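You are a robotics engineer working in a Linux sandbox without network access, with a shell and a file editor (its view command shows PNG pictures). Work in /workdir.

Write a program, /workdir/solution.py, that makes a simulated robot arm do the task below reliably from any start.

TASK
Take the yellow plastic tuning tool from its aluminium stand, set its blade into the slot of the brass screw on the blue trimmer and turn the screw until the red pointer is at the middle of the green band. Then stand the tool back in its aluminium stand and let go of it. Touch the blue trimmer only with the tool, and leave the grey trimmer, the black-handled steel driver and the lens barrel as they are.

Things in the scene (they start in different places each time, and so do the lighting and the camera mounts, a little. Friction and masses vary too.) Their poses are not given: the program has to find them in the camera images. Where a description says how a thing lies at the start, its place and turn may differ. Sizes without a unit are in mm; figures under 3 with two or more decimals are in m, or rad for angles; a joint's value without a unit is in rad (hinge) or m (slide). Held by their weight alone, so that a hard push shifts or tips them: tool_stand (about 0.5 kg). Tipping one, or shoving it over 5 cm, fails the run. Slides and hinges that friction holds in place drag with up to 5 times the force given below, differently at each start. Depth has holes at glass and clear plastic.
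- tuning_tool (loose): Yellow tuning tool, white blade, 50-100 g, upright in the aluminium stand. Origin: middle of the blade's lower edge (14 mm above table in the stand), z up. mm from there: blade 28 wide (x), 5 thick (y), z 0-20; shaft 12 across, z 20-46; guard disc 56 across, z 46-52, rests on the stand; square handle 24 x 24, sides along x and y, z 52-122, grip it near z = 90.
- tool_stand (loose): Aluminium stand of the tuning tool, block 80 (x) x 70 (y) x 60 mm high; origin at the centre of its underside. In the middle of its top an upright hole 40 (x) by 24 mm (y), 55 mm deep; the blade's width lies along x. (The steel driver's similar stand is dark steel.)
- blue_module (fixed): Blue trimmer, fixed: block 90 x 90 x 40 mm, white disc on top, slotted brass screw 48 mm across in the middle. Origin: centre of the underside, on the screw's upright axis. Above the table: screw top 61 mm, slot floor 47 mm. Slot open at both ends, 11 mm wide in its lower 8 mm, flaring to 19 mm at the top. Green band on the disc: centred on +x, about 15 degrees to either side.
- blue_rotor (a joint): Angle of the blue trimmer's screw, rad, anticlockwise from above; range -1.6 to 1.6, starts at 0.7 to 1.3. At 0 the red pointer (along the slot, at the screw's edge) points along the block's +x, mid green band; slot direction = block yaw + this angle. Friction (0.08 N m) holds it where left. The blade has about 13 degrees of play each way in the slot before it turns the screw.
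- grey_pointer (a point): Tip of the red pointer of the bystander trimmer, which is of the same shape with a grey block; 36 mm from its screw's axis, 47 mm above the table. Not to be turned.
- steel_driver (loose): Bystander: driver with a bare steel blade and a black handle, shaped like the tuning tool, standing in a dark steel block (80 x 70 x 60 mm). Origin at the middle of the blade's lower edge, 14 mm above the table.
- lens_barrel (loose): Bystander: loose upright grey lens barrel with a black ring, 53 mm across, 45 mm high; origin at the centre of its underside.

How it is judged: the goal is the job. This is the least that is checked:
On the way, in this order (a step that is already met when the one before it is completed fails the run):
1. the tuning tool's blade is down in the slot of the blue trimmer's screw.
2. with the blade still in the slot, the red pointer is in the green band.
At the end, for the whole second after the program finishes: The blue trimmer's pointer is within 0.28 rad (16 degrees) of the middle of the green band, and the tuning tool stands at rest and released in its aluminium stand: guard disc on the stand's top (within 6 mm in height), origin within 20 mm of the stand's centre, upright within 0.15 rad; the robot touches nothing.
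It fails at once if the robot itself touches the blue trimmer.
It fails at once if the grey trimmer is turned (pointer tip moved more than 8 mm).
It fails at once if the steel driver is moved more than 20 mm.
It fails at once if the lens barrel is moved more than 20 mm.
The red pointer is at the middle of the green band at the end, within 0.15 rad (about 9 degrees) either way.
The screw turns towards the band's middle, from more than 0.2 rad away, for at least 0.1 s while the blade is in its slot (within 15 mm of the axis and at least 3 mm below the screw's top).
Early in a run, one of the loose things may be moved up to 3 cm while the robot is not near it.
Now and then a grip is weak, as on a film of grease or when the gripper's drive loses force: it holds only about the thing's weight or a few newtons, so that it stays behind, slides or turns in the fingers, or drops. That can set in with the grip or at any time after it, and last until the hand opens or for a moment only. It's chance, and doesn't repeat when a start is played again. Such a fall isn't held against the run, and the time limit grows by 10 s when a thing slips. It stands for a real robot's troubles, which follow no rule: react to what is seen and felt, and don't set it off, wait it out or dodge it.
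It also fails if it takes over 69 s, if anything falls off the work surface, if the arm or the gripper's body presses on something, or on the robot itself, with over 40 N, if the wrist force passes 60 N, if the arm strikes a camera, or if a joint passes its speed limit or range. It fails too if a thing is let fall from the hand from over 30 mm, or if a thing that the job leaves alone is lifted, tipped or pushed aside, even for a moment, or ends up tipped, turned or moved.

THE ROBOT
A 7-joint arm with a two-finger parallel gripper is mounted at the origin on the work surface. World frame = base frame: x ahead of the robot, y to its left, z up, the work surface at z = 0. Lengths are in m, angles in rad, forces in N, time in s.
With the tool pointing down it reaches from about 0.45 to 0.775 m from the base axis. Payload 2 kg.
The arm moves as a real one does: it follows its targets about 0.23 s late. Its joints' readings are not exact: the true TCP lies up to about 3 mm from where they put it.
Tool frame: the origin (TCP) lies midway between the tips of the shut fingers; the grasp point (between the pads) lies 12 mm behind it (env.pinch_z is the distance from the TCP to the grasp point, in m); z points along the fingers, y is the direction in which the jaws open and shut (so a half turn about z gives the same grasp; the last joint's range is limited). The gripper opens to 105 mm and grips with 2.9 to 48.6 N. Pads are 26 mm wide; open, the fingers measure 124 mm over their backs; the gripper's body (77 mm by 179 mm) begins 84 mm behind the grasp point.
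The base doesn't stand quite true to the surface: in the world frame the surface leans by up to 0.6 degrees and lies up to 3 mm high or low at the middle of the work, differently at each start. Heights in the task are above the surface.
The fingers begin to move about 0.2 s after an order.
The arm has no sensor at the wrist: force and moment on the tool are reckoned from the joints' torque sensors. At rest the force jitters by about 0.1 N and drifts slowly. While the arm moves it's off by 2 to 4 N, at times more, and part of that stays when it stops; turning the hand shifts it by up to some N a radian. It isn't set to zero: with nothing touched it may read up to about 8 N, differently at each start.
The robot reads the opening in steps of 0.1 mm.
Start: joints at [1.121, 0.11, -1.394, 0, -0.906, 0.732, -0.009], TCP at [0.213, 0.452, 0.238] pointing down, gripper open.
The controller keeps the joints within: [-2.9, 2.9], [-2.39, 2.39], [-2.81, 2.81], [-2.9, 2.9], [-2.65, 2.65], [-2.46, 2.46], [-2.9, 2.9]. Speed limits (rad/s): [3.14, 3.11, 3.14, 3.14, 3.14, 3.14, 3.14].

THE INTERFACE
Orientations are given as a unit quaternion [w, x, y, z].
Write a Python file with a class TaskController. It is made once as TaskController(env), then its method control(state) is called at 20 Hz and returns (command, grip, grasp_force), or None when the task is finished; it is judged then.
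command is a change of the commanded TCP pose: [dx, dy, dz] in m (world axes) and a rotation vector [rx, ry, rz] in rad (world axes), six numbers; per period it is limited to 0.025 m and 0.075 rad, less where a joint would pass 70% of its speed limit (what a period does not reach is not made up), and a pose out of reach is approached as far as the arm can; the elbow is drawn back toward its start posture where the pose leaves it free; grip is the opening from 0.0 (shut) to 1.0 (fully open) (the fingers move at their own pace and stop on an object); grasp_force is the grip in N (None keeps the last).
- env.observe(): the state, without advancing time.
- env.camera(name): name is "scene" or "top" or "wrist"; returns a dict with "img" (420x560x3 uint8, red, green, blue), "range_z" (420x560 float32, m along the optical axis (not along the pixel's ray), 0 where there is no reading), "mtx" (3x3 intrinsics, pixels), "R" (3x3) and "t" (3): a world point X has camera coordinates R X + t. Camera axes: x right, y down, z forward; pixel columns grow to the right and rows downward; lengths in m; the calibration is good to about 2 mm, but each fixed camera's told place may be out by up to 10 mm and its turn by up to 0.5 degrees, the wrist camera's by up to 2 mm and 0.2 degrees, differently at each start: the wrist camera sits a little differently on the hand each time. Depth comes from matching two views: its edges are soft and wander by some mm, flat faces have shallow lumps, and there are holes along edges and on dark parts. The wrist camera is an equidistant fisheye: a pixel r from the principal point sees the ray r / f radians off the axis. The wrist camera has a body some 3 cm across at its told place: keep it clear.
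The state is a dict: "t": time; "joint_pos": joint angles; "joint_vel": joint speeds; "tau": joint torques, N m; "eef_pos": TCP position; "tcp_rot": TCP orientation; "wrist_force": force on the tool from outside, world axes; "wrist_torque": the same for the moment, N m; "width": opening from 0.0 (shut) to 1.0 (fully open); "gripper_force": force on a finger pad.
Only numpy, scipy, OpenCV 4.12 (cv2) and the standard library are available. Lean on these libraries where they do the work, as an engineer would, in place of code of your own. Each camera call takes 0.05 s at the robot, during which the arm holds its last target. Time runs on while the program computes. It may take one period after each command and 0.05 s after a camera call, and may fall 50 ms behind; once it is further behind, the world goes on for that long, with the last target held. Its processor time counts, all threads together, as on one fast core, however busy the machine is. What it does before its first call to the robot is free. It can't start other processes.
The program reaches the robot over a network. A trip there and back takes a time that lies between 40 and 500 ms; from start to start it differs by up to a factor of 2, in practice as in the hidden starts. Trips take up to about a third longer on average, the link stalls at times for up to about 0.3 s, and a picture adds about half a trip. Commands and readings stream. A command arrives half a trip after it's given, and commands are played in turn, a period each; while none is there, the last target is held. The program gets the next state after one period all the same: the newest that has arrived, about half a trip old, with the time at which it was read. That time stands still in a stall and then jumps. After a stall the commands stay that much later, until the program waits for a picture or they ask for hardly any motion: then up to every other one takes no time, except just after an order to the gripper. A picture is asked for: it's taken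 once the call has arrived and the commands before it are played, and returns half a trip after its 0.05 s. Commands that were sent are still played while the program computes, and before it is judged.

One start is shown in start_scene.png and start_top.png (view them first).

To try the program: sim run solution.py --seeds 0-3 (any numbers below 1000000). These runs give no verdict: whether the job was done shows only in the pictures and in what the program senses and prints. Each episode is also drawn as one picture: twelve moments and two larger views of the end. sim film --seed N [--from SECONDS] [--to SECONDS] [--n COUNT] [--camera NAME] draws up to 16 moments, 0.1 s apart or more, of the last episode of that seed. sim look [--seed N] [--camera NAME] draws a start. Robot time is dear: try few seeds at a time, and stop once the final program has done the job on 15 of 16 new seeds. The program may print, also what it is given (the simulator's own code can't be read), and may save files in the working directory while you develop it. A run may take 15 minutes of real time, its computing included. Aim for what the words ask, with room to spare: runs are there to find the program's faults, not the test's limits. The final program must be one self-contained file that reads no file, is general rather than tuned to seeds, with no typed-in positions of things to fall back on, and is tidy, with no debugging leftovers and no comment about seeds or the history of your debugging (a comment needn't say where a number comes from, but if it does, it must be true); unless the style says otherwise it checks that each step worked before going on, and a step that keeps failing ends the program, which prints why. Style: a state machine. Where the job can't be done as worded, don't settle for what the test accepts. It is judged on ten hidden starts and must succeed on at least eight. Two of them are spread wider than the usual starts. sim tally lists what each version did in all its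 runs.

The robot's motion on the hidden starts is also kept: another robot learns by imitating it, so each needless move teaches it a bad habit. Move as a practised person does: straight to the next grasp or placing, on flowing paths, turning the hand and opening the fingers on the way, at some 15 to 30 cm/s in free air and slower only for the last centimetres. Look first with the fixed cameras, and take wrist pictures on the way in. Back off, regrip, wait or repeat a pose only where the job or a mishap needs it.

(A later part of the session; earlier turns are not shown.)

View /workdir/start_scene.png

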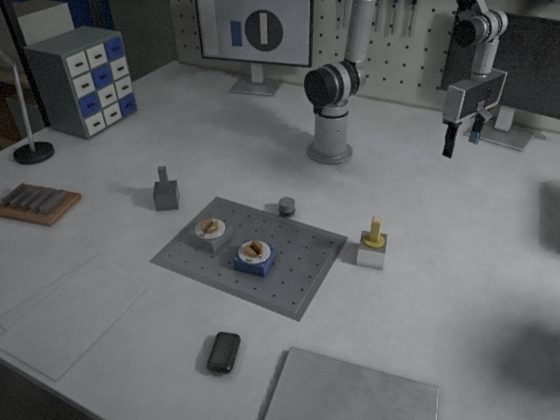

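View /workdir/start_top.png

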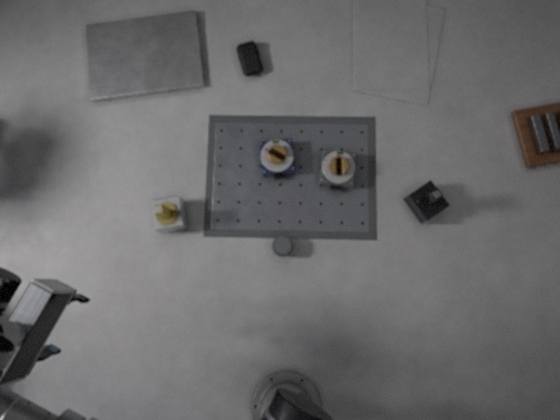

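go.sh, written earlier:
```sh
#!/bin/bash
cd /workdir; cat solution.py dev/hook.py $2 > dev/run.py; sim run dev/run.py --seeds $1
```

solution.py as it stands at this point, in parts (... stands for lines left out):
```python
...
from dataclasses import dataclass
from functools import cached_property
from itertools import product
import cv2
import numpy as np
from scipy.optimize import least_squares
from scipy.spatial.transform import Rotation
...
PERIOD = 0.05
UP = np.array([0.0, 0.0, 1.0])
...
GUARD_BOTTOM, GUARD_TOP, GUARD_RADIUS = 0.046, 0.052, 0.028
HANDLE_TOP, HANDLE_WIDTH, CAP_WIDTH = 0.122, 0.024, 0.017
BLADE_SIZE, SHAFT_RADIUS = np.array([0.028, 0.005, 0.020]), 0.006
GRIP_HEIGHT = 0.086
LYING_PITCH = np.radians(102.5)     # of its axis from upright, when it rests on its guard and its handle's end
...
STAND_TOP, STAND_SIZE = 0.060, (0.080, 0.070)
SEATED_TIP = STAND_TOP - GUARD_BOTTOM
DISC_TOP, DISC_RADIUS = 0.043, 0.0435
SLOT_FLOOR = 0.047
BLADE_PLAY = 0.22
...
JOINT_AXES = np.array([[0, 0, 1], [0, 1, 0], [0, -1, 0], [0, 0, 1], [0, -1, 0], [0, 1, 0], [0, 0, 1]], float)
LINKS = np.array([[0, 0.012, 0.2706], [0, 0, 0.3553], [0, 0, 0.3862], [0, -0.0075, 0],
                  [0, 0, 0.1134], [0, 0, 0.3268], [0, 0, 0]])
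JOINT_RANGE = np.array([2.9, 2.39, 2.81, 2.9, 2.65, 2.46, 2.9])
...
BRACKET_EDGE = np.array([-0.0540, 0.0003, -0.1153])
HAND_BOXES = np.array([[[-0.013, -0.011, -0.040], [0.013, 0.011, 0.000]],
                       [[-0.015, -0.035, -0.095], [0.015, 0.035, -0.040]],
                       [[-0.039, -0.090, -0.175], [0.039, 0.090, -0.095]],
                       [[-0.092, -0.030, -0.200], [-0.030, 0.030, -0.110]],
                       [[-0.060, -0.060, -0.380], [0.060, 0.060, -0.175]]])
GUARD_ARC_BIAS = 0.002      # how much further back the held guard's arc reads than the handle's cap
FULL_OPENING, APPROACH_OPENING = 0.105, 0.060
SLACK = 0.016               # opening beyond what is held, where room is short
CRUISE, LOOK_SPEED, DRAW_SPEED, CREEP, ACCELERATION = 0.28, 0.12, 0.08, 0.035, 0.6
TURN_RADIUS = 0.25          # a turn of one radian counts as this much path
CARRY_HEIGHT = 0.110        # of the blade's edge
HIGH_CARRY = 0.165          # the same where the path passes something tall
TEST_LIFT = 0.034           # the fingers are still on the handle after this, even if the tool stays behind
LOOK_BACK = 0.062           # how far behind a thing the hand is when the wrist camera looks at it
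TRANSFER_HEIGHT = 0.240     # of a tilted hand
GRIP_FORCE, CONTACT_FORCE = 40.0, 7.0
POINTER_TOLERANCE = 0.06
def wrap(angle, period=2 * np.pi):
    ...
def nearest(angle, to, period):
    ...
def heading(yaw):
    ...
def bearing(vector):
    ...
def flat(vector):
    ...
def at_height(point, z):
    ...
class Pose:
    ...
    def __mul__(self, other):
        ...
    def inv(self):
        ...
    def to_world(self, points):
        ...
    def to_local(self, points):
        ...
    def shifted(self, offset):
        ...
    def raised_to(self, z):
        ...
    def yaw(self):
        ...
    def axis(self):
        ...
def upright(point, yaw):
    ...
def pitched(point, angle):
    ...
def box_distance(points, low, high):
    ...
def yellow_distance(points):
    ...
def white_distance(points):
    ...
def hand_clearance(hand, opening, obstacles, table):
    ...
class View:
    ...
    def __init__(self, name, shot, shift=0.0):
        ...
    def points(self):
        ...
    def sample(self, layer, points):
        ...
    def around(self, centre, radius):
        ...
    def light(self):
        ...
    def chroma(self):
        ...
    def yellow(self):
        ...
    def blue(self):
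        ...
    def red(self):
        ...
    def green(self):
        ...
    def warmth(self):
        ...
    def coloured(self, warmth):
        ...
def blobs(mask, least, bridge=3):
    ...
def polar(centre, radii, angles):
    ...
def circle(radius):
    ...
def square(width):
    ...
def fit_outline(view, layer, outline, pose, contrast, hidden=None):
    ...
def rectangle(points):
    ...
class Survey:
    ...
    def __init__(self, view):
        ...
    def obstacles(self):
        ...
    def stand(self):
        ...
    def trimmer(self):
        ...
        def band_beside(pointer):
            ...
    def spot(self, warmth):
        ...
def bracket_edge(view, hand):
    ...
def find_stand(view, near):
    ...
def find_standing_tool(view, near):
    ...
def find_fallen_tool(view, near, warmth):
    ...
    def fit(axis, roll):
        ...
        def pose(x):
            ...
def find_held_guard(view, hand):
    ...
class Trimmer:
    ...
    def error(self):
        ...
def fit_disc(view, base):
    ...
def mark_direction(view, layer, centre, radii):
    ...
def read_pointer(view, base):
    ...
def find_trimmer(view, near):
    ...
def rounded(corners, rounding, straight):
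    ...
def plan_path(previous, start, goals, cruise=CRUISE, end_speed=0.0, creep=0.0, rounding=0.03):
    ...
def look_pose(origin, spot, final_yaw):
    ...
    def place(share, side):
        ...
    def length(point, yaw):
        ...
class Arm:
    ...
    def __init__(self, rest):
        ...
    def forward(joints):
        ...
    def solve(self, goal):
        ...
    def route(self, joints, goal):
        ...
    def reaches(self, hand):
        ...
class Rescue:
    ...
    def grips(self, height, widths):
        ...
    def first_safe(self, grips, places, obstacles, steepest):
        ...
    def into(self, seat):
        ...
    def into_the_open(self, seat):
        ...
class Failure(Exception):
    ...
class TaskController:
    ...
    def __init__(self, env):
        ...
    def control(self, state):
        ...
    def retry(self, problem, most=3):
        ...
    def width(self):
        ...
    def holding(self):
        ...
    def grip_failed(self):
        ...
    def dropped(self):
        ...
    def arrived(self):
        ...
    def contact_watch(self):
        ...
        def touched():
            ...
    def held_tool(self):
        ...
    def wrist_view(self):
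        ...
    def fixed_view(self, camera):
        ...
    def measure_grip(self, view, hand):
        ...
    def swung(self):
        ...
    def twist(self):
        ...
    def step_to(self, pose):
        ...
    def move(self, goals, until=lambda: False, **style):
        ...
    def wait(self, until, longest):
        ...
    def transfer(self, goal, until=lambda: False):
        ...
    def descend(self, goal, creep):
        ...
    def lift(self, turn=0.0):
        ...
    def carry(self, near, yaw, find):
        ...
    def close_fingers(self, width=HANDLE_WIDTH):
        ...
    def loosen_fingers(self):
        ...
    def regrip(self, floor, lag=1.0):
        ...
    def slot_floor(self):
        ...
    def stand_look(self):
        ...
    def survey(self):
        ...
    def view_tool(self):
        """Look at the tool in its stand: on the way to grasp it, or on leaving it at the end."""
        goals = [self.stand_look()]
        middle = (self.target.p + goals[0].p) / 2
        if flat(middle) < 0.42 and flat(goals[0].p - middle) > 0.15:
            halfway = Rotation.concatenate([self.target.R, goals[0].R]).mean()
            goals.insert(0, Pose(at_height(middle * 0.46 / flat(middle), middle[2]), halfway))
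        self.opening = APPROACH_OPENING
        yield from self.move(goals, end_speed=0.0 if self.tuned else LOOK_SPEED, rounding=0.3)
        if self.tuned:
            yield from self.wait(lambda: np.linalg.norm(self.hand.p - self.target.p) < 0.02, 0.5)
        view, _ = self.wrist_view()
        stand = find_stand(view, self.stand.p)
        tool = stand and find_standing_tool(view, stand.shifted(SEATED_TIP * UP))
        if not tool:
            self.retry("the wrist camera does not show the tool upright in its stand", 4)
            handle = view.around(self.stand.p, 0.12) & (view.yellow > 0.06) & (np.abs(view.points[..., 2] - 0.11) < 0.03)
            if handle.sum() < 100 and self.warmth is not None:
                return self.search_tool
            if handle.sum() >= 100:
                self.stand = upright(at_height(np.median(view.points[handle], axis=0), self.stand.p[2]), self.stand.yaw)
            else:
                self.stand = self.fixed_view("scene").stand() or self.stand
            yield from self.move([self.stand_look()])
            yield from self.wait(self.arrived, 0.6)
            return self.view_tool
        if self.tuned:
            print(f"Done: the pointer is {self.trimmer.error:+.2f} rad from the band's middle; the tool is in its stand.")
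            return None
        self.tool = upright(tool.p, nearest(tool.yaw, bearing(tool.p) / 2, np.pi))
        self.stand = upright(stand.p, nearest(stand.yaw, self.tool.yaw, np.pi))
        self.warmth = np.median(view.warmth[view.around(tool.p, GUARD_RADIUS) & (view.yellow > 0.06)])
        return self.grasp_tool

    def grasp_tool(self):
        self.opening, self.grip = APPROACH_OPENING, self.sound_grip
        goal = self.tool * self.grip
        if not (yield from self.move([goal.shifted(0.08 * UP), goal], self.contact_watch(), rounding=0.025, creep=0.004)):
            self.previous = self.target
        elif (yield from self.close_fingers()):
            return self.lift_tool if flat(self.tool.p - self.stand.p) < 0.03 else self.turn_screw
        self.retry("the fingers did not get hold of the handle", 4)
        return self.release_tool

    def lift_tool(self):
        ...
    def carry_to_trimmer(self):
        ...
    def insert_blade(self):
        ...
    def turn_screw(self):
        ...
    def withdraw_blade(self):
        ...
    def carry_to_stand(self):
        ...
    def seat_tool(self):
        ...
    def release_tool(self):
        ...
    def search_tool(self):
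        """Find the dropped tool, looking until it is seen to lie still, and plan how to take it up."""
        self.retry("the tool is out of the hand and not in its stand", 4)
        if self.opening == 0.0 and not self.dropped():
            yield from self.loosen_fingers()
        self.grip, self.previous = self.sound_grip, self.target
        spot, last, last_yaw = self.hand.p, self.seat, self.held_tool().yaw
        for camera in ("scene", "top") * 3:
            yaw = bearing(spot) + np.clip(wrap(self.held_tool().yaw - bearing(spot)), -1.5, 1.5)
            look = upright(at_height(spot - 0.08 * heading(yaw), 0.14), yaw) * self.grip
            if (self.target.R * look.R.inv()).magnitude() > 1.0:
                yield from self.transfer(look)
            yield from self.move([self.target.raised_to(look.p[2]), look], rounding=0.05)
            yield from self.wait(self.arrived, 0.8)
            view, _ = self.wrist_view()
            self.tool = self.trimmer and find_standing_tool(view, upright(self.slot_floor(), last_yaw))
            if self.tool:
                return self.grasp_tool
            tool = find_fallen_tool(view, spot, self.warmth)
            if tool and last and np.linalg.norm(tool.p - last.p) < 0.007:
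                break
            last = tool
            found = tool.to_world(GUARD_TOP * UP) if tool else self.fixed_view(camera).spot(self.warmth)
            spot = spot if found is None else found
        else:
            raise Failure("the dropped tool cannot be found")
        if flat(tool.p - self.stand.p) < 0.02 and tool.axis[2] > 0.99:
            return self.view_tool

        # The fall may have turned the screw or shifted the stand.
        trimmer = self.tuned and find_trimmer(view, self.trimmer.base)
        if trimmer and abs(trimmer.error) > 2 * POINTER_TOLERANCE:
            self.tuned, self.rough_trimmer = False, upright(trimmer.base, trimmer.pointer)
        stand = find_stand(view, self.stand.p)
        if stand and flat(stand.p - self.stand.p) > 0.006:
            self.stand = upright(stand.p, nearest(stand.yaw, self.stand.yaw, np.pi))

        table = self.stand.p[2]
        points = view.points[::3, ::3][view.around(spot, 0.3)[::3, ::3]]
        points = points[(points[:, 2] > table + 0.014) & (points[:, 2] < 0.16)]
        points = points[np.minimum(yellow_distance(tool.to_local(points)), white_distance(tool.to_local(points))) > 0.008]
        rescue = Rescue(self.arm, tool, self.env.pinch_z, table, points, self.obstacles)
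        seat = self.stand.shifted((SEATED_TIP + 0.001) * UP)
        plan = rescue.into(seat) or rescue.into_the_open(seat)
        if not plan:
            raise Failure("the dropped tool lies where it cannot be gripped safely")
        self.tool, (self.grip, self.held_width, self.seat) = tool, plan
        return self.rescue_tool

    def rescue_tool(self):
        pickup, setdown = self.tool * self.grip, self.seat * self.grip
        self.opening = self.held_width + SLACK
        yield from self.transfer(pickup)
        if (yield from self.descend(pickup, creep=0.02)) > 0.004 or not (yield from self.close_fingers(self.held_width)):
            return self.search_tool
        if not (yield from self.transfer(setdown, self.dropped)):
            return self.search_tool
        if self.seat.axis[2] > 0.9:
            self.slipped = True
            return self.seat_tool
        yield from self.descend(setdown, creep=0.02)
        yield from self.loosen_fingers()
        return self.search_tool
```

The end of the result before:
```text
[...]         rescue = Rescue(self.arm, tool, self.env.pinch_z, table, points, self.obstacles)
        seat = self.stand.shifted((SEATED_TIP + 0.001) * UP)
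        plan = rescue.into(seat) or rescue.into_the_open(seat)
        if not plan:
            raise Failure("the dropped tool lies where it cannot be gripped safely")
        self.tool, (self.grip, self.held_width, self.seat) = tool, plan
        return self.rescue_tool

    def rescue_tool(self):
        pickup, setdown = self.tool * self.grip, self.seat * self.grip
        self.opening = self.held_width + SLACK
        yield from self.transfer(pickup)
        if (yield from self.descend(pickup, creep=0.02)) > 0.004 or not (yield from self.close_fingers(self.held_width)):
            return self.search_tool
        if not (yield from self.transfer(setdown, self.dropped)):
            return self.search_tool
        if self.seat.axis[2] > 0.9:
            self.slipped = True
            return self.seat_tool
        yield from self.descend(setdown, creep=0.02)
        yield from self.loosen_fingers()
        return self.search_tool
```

```bash
cd /workdir && cp solution.py dev/solution_bak_ctx1.py && python3 - <<'EOF'
s=open('solution.py').read()
def rep(a,b):
    global s
    assert s.count(a)==1,(a,s.count(a))
    s=s.replace(a,b)

rep('''        if not tool:
            self.retry("the wrist camera does not show the tool upright in its stand", 4)
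            handle = view.around(self.stand.p, 0.12) & (view.yellow > 0.06) & (np.abs(view.points[..., 2] - 0.11) < 0.03)
            if handle.sum() < 100 and self.warmth is not None:
                return self.search_tool
            if handle.sum() >= 100:
                self.stand = upright(at_height(np.median(view.points[handle], axis=0), self.stand.p[2]), self.stand.yaw)
            else:
                self.stand = self.fixed_view("scene").stand() or self.stand
''','''        if not tool:
            self.retry("the wrist camera does not show the tool upright in its stand", 4)
            yellow = view.points[view.around(self.stand.p, 0.12) & (view.yellow > 0.06)]
            handle = yellow[np.abs(yellow[:, 2] - 0.11) < 0.03]
            if len(handle) >= 100:
                self.stand = upright(at_height(np.median(handle, axis=0), self.stand.p[2]), self.stand.yaw)
            elif self.warmth is not None:
                return self.search_tool
            else:
                self.stand = self.fixed_view("scene").stand() or self.stand
''')
rep('''            print(f"Done: the pointer is {self.trimmer.error:+.2f} rad from the band's middle; the tool is in its stand.")
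''','''            print(f"Done: the pointer is {self.trimmer.error:+.2f} rad from mid-band and the tool is in its stand.")
''')
rep('''        if not (yield from self.move([goal.shifted(0.08 * UP), goal], self.contact_watch(), rounding=0.025, creep=0.004)):
''','''        path = [goal.shifted(0.08 * UP), goal]
        if not (yield from self.move(path, self.contact_watch(), rounding=0.025, creep=0.004)):
''')
rep('''        points = points[np.minimum(yellow_distance(tool.to_local(points)), white_distance(tool.to_local(points))) > 0.008]
        rescue = Rescue(self.arm, tool, self.env.pinch_z, table, points, self.obstacles)
''','''        local = tool.to_local(points)
        others = points[np.minimum(yellow_distance(local), white_distance(local)) > 0.008]
        rescue = Rescue(self.arm, tool, self.env.pinch_z, table, others, self.obstacles)
''')
rep('''        if (yield from self.descend(pickup, creep=0.02)) > 0.004 or not (yield from self.close_fingers(self.held_width)):
            return self.search_tool
''','''        short = yield from self.descend(pickup, creep=0.02)
        if short > 0.004 or not (yield from self.close_fingers(self.held_width)):
            return self.search_tool
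''')
open('solution.py','w').write(s)
EOF
awk 'length>120{print FILENAME": "FNR": "length}' solution.py
python3 - <<'EOF'
import ast,re
s=open('/workdir/solution.py').read()
t=ast.parse(s)
names=set()
for n in t.body:
    if isinstance(n,ast.Assign):
        for x in ast.walk(n.targets[0]):
            if isinstance(x,ast.Name): names.add(x.id)
for n in ast.walk(t):
    if isinstance(n,(ast.FunctionDef,ast.ClassDef)): names.add(n.name)
for k in sorted(names):
    if len(re.findall(r'\b'+k+r'\b',s))<2: print('unused',k)
EOF
cat dev/go.sh; sim tally | tail -20
```

```text
unused TaskController
unused __mul__
unused control
#!/bin/bash
cd /workdir; cat solution.py dev/hook.py $2 > dev/run.py; sim run dev/run.py --seeds $1
version 1, dev/probe0.py: 4 runs, on seeds 0-3; peak wrist force 0 N, highest fall 0 mm, largest shift of a thing to be left alone 0 mm
version 2, dev/probe1.py: 3 runs, on seeds 0-2; peak wrist force 1 N, highest fall 0 mm, largest shift of a thing to be left alone 0 mm
version 3, dev/run.py: 3 runs, on seeds 0-2; peak wrist force 11 N, highest fall 0 mm, largest shift of a thing to be left alone 0 mm
version 4, dev/run.py: 8 runs, on seeds 3-10; peak wrist force 3 N, highest fall 7 mm, largest shift of a thing to be left alone 0 mm
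version 5, dev/run.py: 4 runs, on seeds 3-6; peak wrist force 8 N, highest fall 0 mm, largest shift of a thing to be left alone 0 mm
version 6, dev/run.py: 4 runs, on seeds 7-10; peak wrist force 32 N, highest fall 93 mm, largest shift of a thing to be left alone 0 mm
version 7, dev/run.py: 4 runs, on seeds 11-14; peak wrist force 35 N, highest fall 92 mm, largest shift of a thing to be left alone 0 mm
version 8, dev/run.py: 3 runs, on seeds 15-17; peak wrist force 9 N, highest fall 0 mm, largest shift of a thing to be left alone 0 mm
version 9, dev/run.py: 2 runs, on seeds 18-19; peak wrist force 10 N, highest fall 92 mm, largest shift of a thing to be left alone 0 mm
version 10, dev/run.py: 2 runs, on seeds 16-17; peak wrist force 14 N, highest fall 1 mm, largest shift of a thing to be left alone 0 mm
version 11, dev/run.py: 2 runs, on seeds 20-21; peak wrist force 9 N, highest fall 1 mm, largest shift of a thing to be left alone 0 mm
The program as it stands hasn't run.
```

```bash
cd /workdir && Q=1 python3 dev/reg.py 2>&1 | tail -15; sim run solution.py --seeds 100-103
```

```text
216196139    carry_to_stand     None None
216203457    carry_to_trimmer   [-0.8  4.1 78.4] (array([477.6, -90.4,   3.2]), '-0.302 0.530')
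216275883    withdraw_blade     [-6.   0.9 29.4] 
216275883    carry_to_stand     [-6.1  0.8 29.1] (array([ 474.3, -411. ,   -7.6]), 0.05)
216321019    view_tool           None
216481760    lift_tool          [-2.   0.  33.5] 
216501835    lift_tool          [-0.3 -0.4 48.3] 
216501835    lift_tool          [ 1.1 -0.7 66.5] 
216501835    withdraw_blade     [ 4.7 -0.8 51.6] 
216501835    withdraw_blade     [ 3.5 -1.5 71.1] 
216501835    withdraw_blade     [ 2.6 -0.2 31.8] 
216502616    lift_tool          [-2.5 -0.5 46.2] 
216502616    lift_tool          [-1.4 -0.9 65.7] 
216502616    withdraw_blade     [-4.6  0.2 33.8] 
216502616    withdraw_blade     [-4.6  0.1 33.8] 
seed 100: ran (16.17 s)
  peaks (forces smoothed over 0.04 s; joint_speed as a share of its limit): {'wrist_N': 3.93, 'joint_speed': 0.34}
  printed:
    Done: the pointer is +0.02 rad from mid-band and the tool is in its stand.
seed 101: ran (18.63 s)
  peaks (forces smoothed over 0.04 s; joint_speed as a share of its limit): {'wrist_N': 4.94, 'joint_speed': 0.37}
  printed:
    Done: the pointer is +0.01 rad from mid-band and the tool is in its stand.
seed 102: ran (18.03 s)
  peaks (forces smoothed over 0.04 s; joint_speed as a share of its limit): {'wrist_N': 5.26, 'joint_speed': 0.36}
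  printed:
    Done: the pointer is +0.00 rad from mid-band and the tool is in its stand.
seed 103: ran (16.72 s)
  peaks (forces smoothed over 0.04 s; joint_speed as a share of its limit): {'wrist_N': 5.97, 'joint_speed': 0.38}
  printed:
    Done: the pointer is +0.00 rad from mid-band and the tool is in its stand.
seed 100 drawn, picture: /workdir/pics/film_43_100.png
seed 101 drawn, picture: /workdir/pics/film_43_101.png
seed 102 drawn, picture: /workdir/pics/film_43_102.png
seed 103 drawn, picture: /workdir/pics/film_43_103.png
4 run
```

View /workdir/pics/film_43_100.png

View /workdir/pics/film_43_101.png

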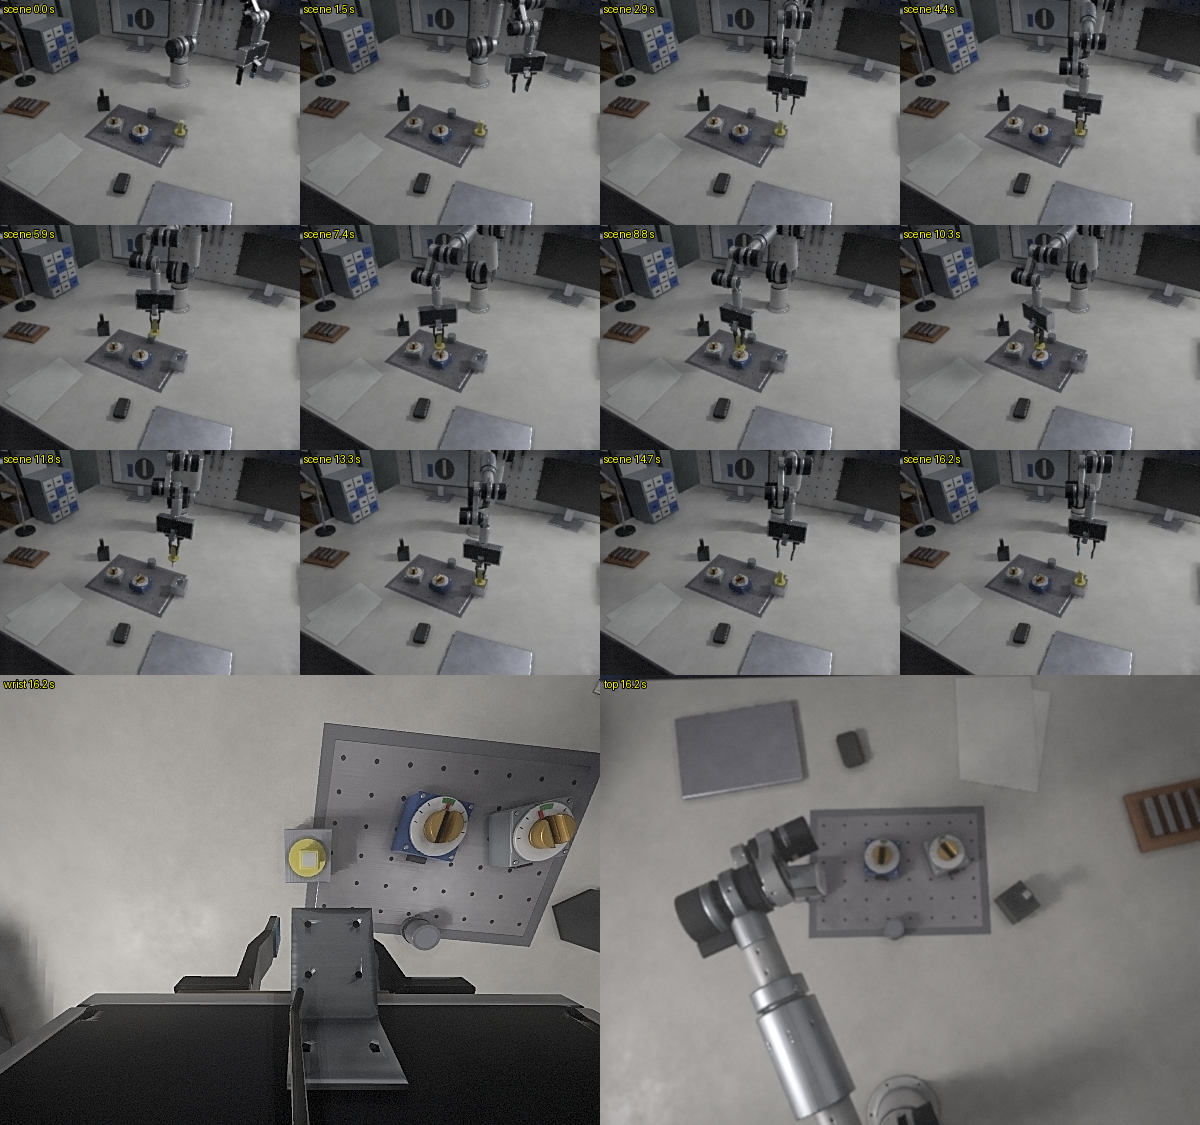

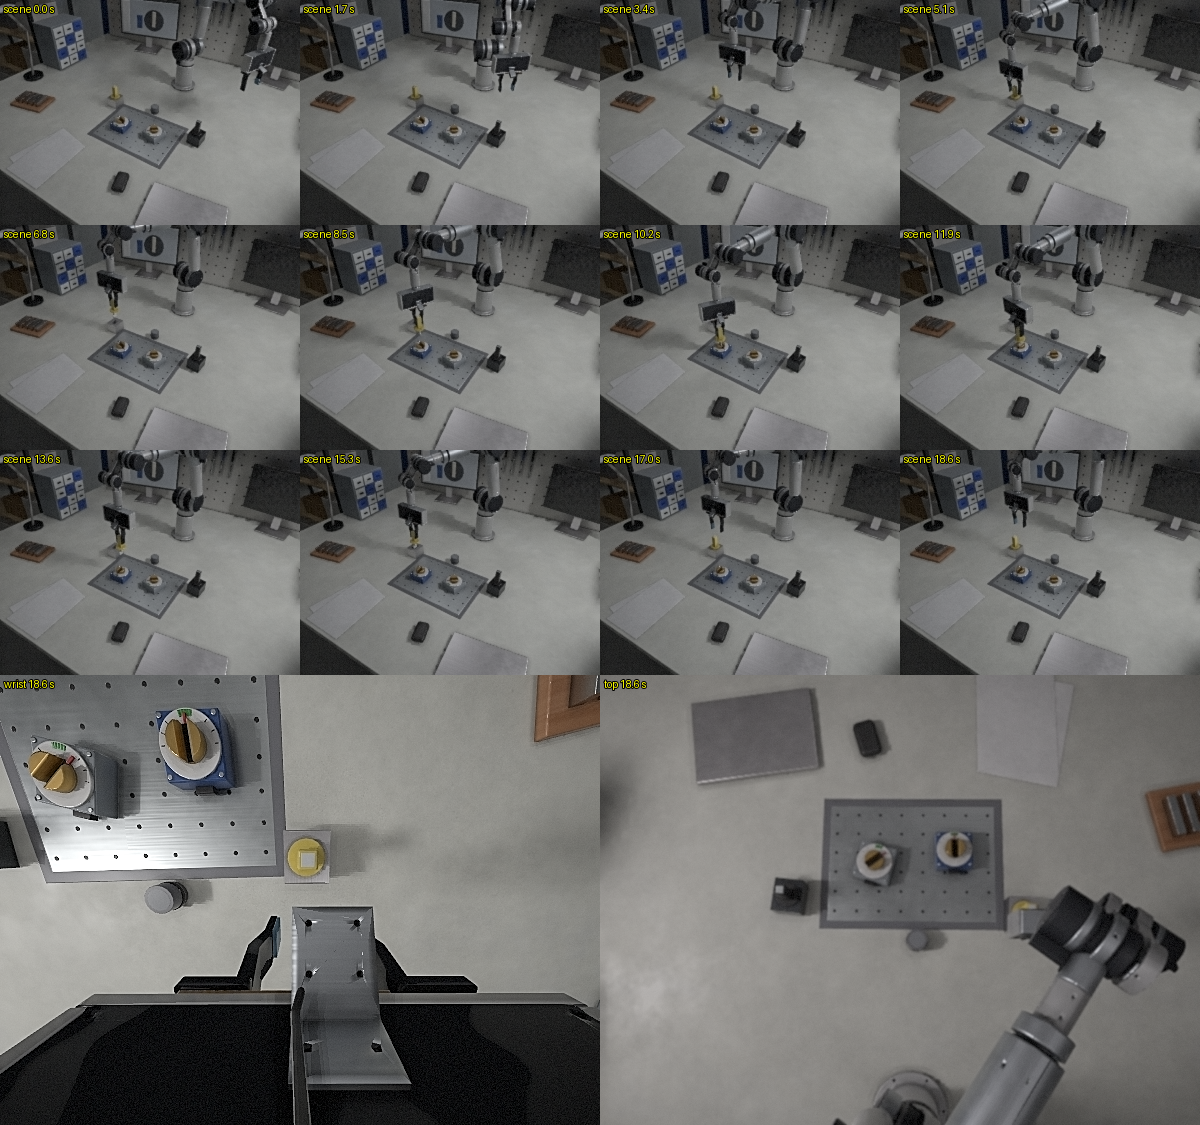

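```bash
cd /workdir && sim run solution.py --seeds 104-109
```

```text
seed 104: ran (17.09 s)
  peaks (forces smoothed over 0.04 s; joint_speed as a share of its limit): {'wrist_N': 5.5, 'joint_speed': 0.37}
  printed:
    Done: the pointer is +0.00 rad from mid-band and the tool is in its stand.
seed 105: ran (19.27 s)
  peaks (forces smoothed over 0.04 s; joint_speed as a share of its limit): {'wrist_N': 7.21, 'joint_speed': 0.35}
  printed:
    Done: the pointer is +0.01 rad from mid-band and the tool is in its stand.
seed 106: ran (18.44 s)
  peaks (forces smoothed over 0.04 s; joint_speed as a share of its limit): {'wrist_N': 8.35, 'joint_speed': 0.34}
  printed:
    Done: the pointer is +0.01 rad from mid-band and the tool is in its stand.
seed 107: ran (18.62 s)
  peaks (forces smoothed over 0.04 s; joint_speed as a share of its limit): {'wrist_N': 4.81, 'joint_speed': 0.36}
  printed:
    Done: the pointer is +0.01 rad from mid-band and the tool is in its stand.
seed 108: ran (15.86 s)
  peaks (forces smoothed over 0.04 s; joint_speed as a share of its limit): {'wrist_N': 8.08, 'joint_speed': 0.35}
  printed:
    Done: the pointer is +0.01 rad from mid-band and the tool is in its stand.
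seed 109: ran (18.52 s)
  peaks (forces smoothed over 0.04 s; joint_speed as a share of its limit): {'wrist_N': 3.53, 'joint_speed': 0.37}
  printed:
    Done: the pointer is -0.00 rad from mid-band and the tool is in its stand.
seed 104 drawn, picture: /workdir/pics/film_49_104.png
seed 105 drawn, picture: /workdir/pics/film_49_105.png
seed 106 drawn, picture: /workdir/pics/film_49_106.png
seed 107 drawn, picture: /workdir/pics/film_49_107.png
seed 108 drawn, picture: /workdir/pics/film_49_108.png
seed 109 drawn, picture: /workdir/pics/film_49_109.png
6 run
```

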